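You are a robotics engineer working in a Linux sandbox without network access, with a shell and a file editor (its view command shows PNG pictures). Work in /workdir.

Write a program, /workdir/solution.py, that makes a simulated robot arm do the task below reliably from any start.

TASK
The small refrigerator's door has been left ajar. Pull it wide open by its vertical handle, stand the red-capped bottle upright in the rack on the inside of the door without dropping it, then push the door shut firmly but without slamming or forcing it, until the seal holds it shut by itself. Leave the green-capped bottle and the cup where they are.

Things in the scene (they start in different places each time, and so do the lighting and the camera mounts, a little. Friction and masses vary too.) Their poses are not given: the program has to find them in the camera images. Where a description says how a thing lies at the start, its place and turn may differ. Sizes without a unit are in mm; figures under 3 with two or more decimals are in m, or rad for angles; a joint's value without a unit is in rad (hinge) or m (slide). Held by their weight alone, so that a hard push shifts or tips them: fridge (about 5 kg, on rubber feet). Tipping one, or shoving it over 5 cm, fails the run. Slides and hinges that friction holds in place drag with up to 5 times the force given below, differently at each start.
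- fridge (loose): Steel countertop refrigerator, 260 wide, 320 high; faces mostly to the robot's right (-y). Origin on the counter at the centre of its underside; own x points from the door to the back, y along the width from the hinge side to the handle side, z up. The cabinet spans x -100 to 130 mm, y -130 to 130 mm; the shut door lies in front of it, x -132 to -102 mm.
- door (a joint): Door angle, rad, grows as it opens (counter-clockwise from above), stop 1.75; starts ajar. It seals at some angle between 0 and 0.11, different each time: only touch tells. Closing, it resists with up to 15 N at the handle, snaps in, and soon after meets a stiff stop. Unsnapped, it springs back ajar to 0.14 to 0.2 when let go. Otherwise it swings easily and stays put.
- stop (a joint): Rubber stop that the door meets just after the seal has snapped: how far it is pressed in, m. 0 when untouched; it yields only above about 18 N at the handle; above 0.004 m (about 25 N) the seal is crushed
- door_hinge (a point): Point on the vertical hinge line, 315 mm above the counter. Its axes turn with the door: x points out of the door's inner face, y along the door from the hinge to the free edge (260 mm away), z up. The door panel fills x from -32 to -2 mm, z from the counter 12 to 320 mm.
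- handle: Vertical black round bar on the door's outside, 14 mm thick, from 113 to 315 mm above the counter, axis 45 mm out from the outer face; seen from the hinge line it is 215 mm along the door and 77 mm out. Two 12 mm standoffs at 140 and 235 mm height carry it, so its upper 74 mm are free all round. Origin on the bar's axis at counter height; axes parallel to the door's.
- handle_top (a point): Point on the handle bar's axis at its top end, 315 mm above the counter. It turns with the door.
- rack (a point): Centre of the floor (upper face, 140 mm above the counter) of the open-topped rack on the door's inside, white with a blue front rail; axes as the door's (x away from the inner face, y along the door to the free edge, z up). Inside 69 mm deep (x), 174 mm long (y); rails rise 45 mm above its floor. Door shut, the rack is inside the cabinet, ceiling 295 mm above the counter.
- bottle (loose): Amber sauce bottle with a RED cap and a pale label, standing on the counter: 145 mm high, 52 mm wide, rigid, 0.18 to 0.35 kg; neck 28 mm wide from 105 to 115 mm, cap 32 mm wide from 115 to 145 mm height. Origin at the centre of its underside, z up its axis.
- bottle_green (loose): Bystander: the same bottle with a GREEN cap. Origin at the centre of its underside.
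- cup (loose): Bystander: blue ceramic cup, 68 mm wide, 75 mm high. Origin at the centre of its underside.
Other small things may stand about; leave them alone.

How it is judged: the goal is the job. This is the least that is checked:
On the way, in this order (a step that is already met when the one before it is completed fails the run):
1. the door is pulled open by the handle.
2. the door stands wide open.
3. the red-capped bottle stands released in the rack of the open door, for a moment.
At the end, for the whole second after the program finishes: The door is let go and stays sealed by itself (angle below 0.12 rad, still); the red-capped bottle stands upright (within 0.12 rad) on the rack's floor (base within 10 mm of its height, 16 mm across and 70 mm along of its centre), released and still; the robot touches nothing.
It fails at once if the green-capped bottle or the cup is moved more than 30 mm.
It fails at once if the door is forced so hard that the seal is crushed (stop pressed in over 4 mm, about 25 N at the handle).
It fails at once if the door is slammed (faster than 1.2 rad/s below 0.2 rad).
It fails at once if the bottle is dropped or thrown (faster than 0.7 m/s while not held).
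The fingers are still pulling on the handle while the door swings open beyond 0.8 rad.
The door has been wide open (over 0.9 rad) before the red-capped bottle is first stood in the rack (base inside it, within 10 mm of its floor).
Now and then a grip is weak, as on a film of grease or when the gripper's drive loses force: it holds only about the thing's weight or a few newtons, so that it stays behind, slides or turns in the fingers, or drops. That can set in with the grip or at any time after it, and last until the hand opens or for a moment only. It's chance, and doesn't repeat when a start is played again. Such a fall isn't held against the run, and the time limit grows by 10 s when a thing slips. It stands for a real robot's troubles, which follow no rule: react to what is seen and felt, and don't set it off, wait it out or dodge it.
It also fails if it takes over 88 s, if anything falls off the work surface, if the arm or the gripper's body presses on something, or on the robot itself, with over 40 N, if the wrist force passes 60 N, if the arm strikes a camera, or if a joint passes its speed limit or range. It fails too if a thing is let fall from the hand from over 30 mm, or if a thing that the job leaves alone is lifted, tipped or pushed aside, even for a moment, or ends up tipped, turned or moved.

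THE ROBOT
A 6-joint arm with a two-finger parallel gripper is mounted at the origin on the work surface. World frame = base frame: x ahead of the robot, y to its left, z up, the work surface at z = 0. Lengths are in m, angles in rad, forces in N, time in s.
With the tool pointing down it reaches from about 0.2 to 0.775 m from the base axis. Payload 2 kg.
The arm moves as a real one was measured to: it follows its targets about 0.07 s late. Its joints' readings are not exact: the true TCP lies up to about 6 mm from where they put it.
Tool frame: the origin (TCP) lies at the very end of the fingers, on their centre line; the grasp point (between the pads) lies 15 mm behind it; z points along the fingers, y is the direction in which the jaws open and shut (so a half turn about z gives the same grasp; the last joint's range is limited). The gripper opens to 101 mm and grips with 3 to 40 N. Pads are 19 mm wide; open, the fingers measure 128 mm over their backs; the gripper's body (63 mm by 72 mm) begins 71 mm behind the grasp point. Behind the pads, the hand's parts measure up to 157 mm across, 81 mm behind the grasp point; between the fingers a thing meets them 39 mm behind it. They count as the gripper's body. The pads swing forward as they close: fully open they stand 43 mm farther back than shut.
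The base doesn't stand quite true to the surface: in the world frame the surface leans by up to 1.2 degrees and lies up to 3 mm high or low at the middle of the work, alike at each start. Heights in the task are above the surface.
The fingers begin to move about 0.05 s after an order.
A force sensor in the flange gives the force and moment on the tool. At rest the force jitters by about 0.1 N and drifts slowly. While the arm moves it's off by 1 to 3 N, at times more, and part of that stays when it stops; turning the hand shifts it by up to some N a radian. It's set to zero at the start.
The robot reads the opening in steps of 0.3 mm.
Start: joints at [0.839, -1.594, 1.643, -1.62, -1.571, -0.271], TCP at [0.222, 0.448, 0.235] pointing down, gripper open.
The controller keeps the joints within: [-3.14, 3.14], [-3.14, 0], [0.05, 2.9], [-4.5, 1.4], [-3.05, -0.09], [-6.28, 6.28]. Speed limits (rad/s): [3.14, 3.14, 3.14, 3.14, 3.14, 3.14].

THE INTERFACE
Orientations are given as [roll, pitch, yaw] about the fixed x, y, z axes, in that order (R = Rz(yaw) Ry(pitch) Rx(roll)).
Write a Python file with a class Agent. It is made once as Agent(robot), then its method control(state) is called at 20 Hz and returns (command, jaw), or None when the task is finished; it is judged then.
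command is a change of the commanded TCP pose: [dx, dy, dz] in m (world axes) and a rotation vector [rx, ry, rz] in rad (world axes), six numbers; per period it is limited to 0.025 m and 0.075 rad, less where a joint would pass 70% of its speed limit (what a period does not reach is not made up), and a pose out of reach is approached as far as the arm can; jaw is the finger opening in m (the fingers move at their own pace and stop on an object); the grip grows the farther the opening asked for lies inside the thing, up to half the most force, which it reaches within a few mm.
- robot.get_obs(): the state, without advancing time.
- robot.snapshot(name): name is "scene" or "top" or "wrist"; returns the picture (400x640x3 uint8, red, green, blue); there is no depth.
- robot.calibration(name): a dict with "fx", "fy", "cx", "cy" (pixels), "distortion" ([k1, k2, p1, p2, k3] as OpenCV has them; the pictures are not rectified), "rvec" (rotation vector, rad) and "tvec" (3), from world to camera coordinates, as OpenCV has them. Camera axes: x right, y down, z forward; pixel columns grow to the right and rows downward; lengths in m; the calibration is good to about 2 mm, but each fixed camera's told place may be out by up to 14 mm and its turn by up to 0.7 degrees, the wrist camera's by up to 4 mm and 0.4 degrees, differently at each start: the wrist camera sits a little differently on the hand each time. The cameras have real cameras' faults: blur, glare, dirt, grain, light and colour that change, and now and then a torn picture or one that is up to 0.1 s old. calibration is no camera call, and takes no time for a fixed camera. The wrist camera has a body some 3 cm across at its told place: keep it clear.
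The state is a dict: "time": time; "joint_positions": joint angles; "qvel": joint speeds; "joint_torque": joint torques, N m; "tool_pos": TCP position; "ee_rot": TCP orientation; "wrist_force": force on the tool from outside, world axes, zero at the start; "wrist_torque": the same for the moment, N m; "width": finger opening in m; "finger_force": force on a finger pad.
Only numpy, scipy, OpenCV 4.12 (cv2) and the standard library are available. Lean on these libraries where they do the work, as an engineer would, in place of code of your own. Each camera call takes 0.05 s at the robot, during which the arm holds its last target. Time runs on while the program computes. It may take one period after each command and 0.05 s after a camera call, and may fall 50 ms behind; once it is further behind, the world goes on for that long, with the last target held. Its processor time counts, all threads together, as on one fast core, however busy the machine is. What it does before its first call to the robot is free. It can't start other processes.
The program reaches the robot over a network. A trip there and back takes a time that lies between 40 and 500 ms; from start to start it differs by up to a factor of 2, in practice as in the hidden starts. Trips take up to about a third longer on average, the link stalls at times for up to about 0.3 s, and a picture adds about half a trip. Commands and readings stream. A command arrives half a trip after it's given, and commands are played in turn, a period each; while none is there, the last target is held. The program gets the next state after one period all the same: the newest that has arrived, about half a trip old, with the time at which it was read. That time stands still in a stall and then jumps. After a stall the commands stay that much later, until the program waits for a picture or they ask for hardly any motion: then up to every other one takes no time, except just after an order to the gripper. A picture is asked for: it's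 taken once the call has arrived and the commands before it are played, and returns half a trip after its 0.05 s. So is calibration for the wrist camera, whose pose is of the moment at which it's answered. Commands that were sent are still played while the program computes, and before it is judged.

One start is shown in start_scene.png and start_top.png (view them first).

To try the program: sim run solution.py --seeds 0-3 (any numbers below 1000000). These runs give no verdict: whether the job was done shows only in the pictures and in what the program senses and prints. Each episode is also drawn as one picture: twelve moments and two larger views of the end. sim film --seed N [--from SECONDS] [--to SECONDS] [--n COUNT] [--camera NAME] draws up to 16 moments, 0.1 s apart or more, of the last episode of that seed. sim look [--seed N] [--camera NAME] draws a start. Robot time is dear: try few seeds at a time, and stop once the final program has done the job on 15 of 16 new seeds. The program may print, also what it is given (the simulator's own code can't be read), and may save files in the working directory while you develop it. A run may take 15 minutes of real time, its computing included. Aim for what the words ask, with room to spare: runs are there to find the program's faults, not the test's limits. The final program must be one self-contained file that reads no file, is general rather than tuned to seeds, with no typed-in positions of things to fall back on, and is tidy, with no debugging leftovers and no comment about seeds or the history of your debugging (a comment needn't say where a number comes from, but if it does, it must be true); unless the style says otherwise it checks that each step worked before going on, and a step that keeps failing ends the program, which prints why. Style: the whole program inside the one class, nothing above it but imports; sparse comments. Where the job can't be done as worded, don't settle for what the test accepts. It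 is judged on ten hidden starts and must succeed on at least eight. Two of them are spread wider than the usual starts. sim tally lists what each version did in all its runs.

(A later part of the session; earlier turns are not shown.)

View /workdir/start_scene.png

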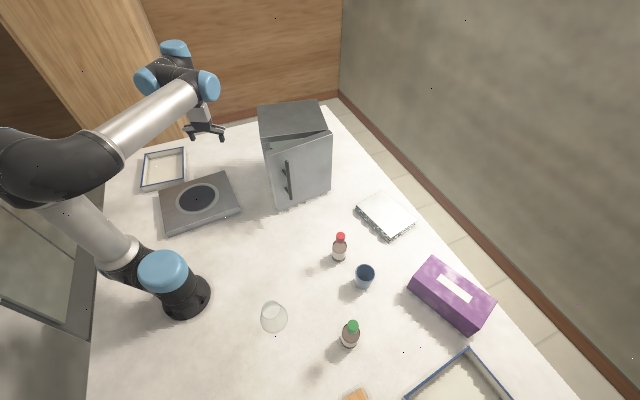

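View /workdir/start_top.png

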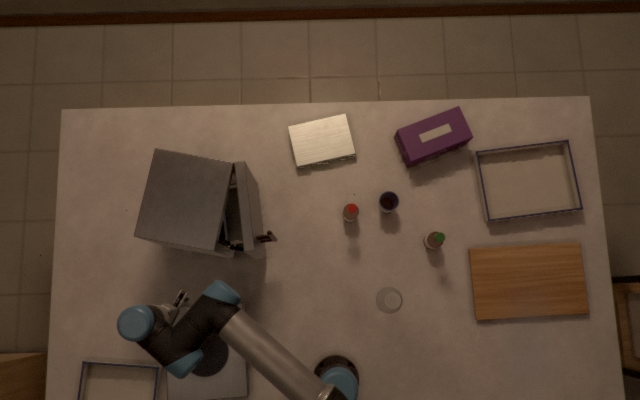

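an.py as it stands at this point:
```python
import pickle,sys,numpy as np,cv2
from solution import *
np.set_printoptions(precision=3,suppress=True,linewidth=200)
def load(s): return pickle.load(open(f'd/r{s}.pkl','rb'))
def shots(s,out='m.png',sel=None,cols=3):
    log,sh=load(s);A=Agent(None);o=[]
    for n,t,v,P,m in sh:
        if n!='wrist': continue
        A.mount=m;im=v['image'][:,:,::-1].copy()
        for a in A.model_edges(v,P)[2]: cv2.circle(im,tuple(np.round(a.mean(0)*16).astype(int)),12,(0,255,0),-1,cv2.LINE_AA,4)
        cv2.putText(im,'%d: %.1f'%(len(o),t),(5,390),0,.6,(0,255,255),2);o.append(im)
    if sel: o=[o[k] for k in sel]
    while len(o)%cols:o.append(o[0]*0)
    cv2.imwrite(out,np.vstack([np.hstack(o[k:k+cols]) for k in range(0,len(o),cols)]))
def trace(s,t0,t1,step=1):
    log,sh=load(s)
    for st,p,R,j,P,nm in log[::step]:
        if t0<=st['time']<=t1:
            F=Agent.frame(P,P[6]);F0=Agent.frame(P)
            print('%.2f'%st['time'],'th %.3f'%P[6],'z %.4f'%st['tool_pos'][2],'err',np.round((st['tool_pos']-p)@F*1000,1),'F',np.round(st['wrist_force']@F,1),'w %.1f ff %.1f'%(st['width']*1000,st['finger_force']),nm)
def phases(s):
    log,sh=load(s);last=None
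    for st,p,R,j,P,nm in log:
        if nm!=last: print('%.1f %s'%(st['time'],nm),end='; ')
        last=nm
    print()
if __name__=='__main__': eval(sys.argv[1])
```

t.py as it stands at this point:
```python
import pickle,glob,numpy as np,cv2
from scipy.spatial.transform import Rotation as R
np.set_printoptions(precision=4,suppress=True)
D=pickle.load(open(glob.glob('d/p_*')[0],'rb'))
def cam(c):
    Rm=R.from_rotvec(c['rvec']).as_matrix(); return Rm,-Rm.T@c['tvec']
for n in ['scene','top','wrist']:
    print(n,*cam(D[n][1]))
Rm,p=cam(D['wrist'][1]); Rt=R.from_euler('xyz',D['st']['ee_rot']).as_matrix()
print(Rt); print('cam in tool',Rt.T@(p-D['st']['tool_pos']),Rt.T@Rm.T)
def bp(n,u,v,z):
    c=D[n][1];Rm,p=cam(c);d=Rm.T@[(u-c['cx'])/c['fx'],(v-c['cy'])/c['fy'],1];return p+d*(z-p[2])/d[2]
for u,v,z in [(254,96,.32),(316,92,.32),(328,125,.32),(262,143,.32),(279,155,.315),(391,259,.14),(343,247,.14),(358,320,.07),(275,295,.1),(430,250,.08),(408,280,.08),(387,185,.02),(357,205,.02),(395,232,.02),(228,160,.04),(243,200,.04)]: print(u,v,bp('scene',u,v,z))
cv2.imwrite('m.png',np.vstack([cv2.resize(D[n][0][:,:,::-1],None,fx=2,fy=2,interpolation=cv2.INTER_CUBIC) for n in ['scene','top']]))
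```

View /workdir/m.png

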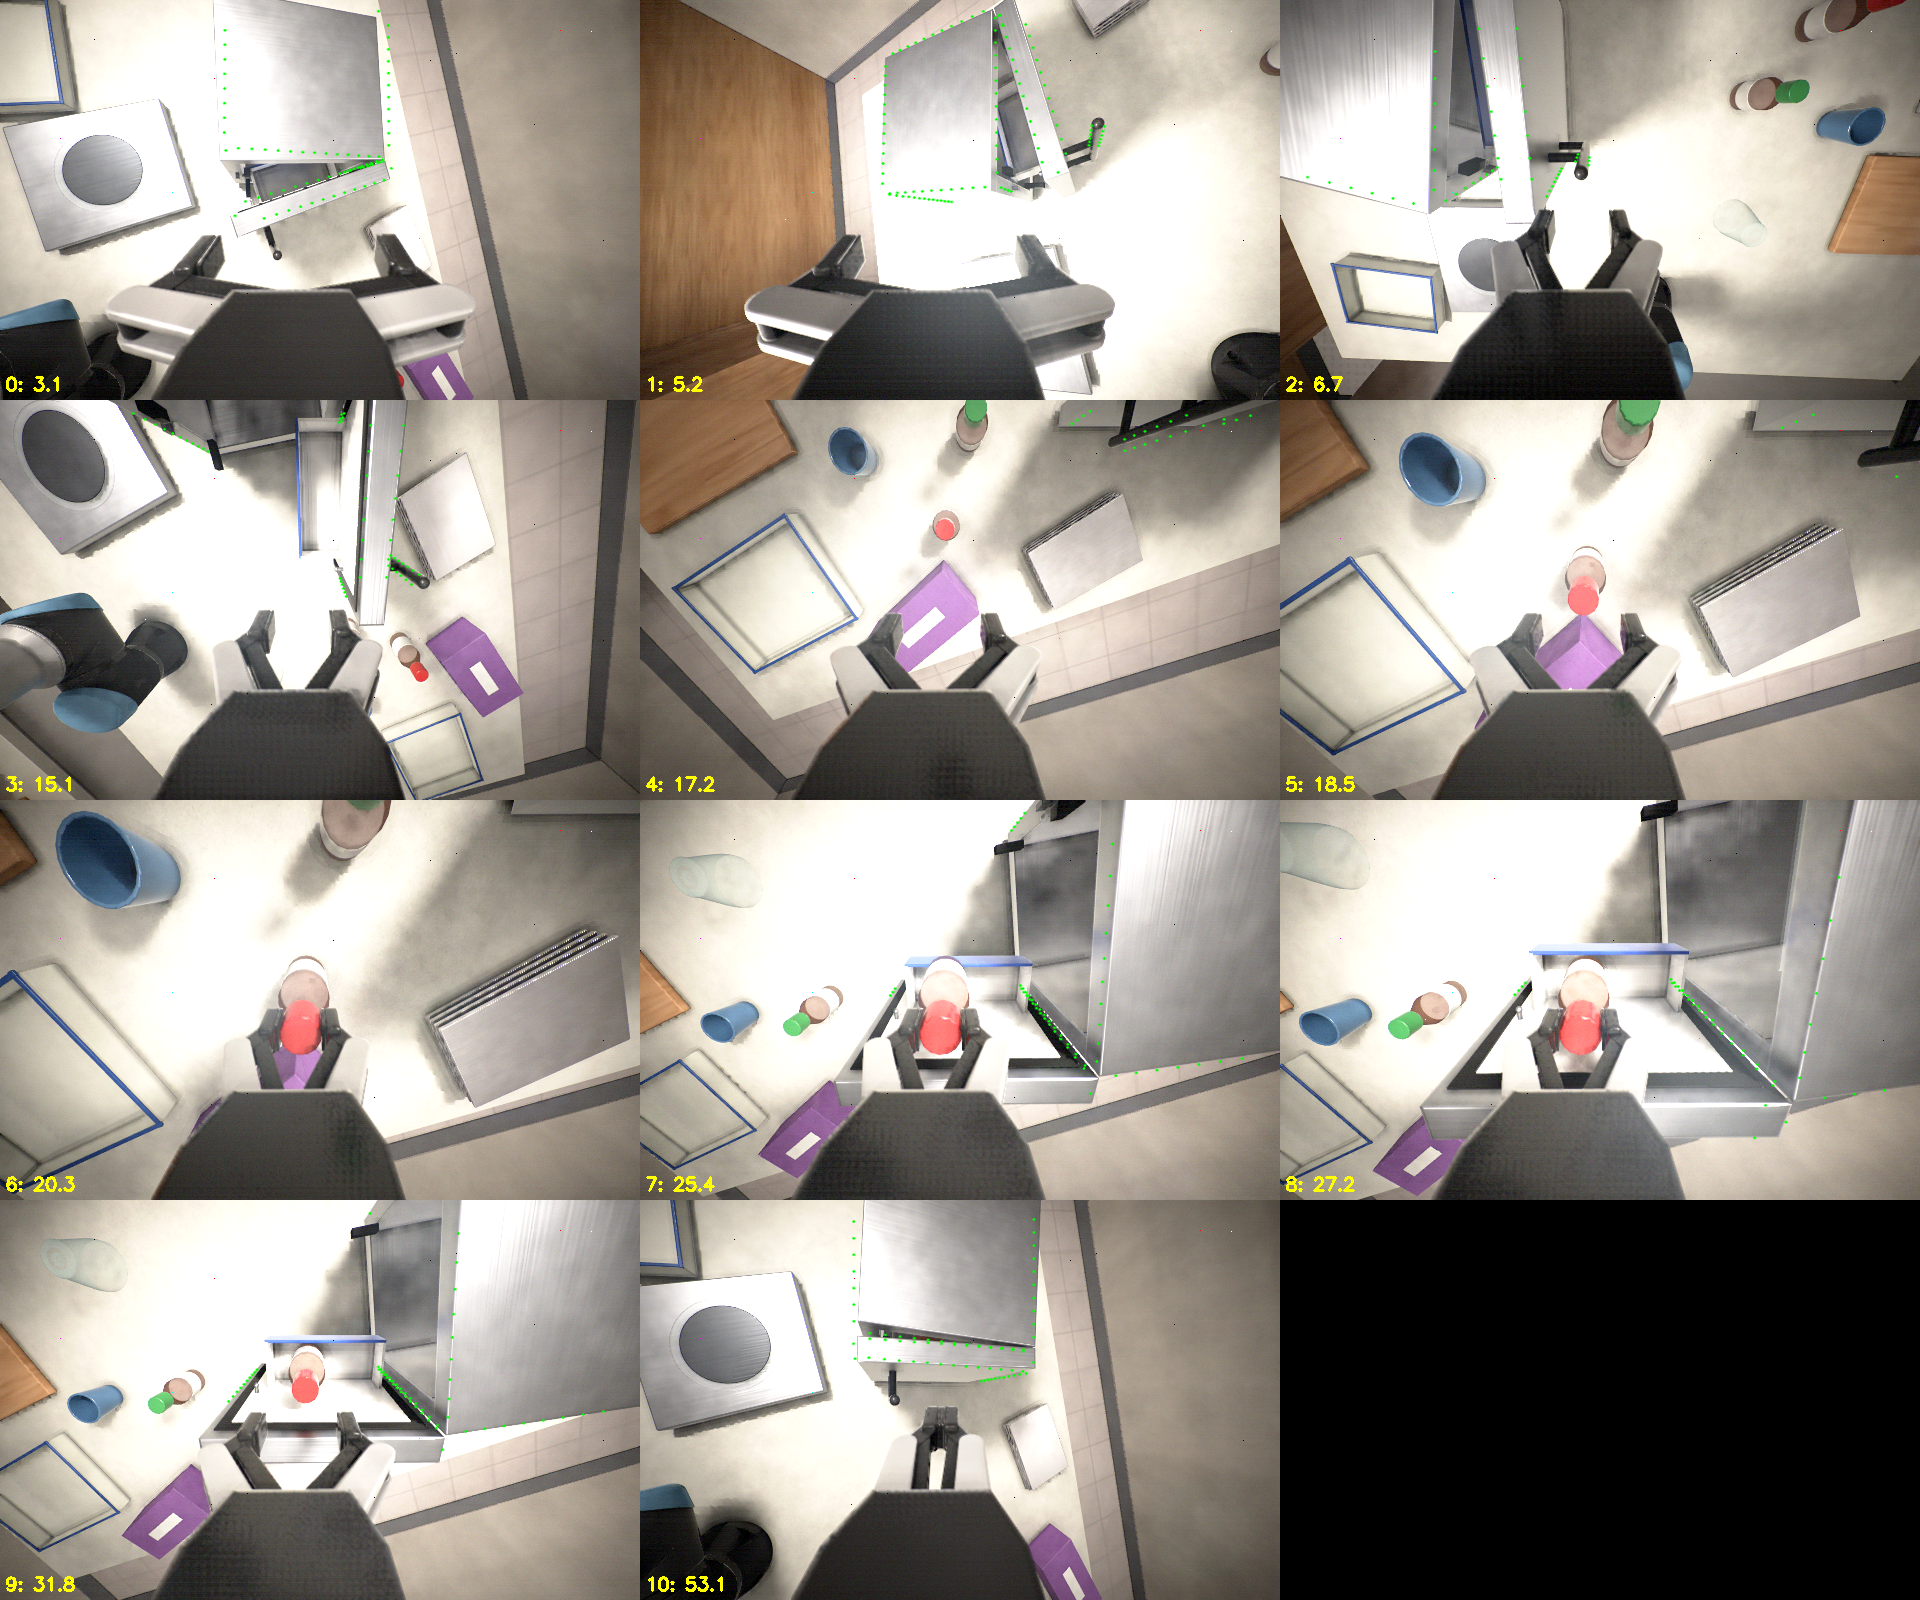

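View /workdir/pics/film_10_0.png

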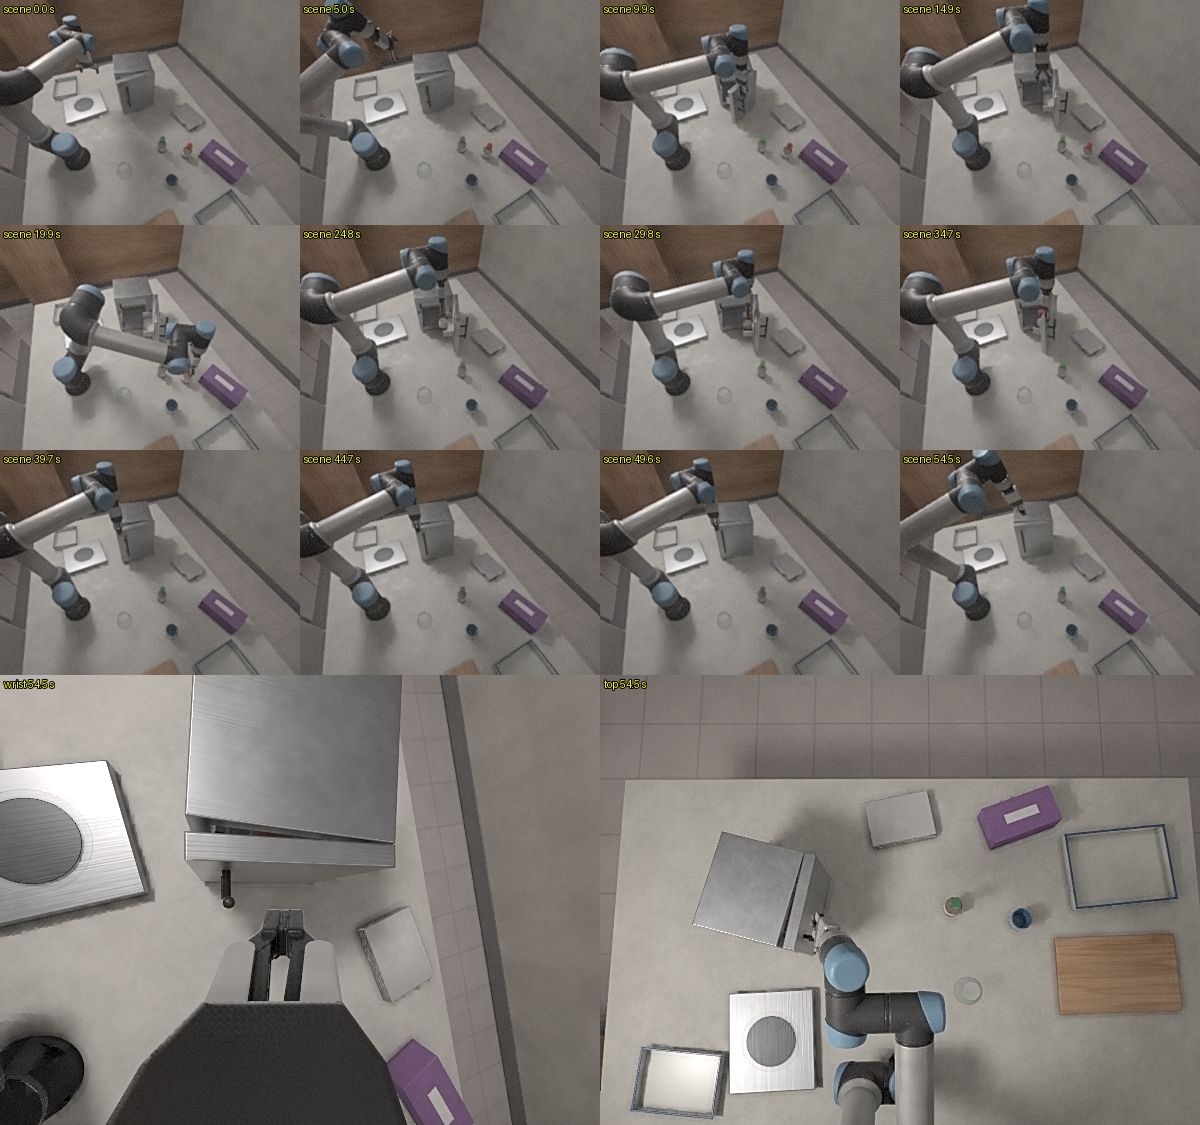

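```bash
cd /workdir; cat > t.py <<'E'
from an import *
np.set_printoptions(precision=4)
log,sh=load(0);A=Agent(None)
W=[x for x in sh if x[0]=='wrist']
def V(k):
    v=W[k][2];v['tone']=np.log(cv2.GaussianBlur(v['image'].astype(np.float32),(0,0),.6).mean(2)+20);return v
def draw(v,P,box,f=3):
    im=cv2.resize(v['image'][:,:,::-1],None,fx=f,fy=f,interpolation=cv2.INTER_CUBIC).copy()
    for a in A.model_edges(v,P)[2]: cv2.circle(im,tuple(np.round(((a.mean(0)+.5)*f-.5)*16).astype(int)),30,(0,255,0),-1,cv2.LINE_AA,4)
    return im[:290*f,box*f:(box+300)*f]
S=[.02,.02,.01,.05,.012,.012,.05]
P0=W[2][3];o=[]
for k in (0,1,2):
    P,q=A.fit_fridge([V(k)],P0,S,reaches=(7,7,4,4,2,2));print(k,P,q);o.append(draw(V(k),P,170))
for ks in((0,1),(0,2),(0,1,2)):
    A.mount=np.zeros(6)
    P,q=A.fit_fridge([V(k) for k in ks],P0,S,[.003]*3+[.005]*3,reaches=(7,7,4,4,2,2));print(ks,P,q,A.mount)
o.append(draw(V(0),P,170))
cv2.imwrite('m.png',np.vstack([np.hstack(o[:2]),np.hstack(o[2:])]))
E
python3 t.py
```

View /workdir/m.png

```text
0 [ 0.6279  0.2732 -0.005   1.4029 -0.0096 -0.0128  0.2497] 0.6170212765957447
1 [ 0.6225  0.2756 -0.0055  1.3802 -0.0151 -0.0065  0.2741] 0.6029411764705882
2 [ 0.6143  0.2747 -0.0029  1.3731 -0.0154 -0.0033  0.2808] 1.0
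(0, 1) [ 0.6238  0.2739 -0.0032  1.3826 -0.0171 -0.0053  0.2727] 0.7094017094017094 [ 0.002   0.0001  0.0001 -0.0001  0.0017  0.0003]
(0, 2) [ 0.6205  0.2763 -0.0013  1.3785 -0.0166 -0.0029  0.2757] 0.8732394366197183 [ 0.0035 -0.0019 -0.0005 -0.0007  0.0047  0.0023]
(0, 1, 2) [ 0.6176  0.2734 -0.0027  1.3765 -0.0163  0.0106  0.2689] 0.7299270072992701 [ 0.0024 -0.0013  0.0003 -0.0026  0.001   0.0095]
```

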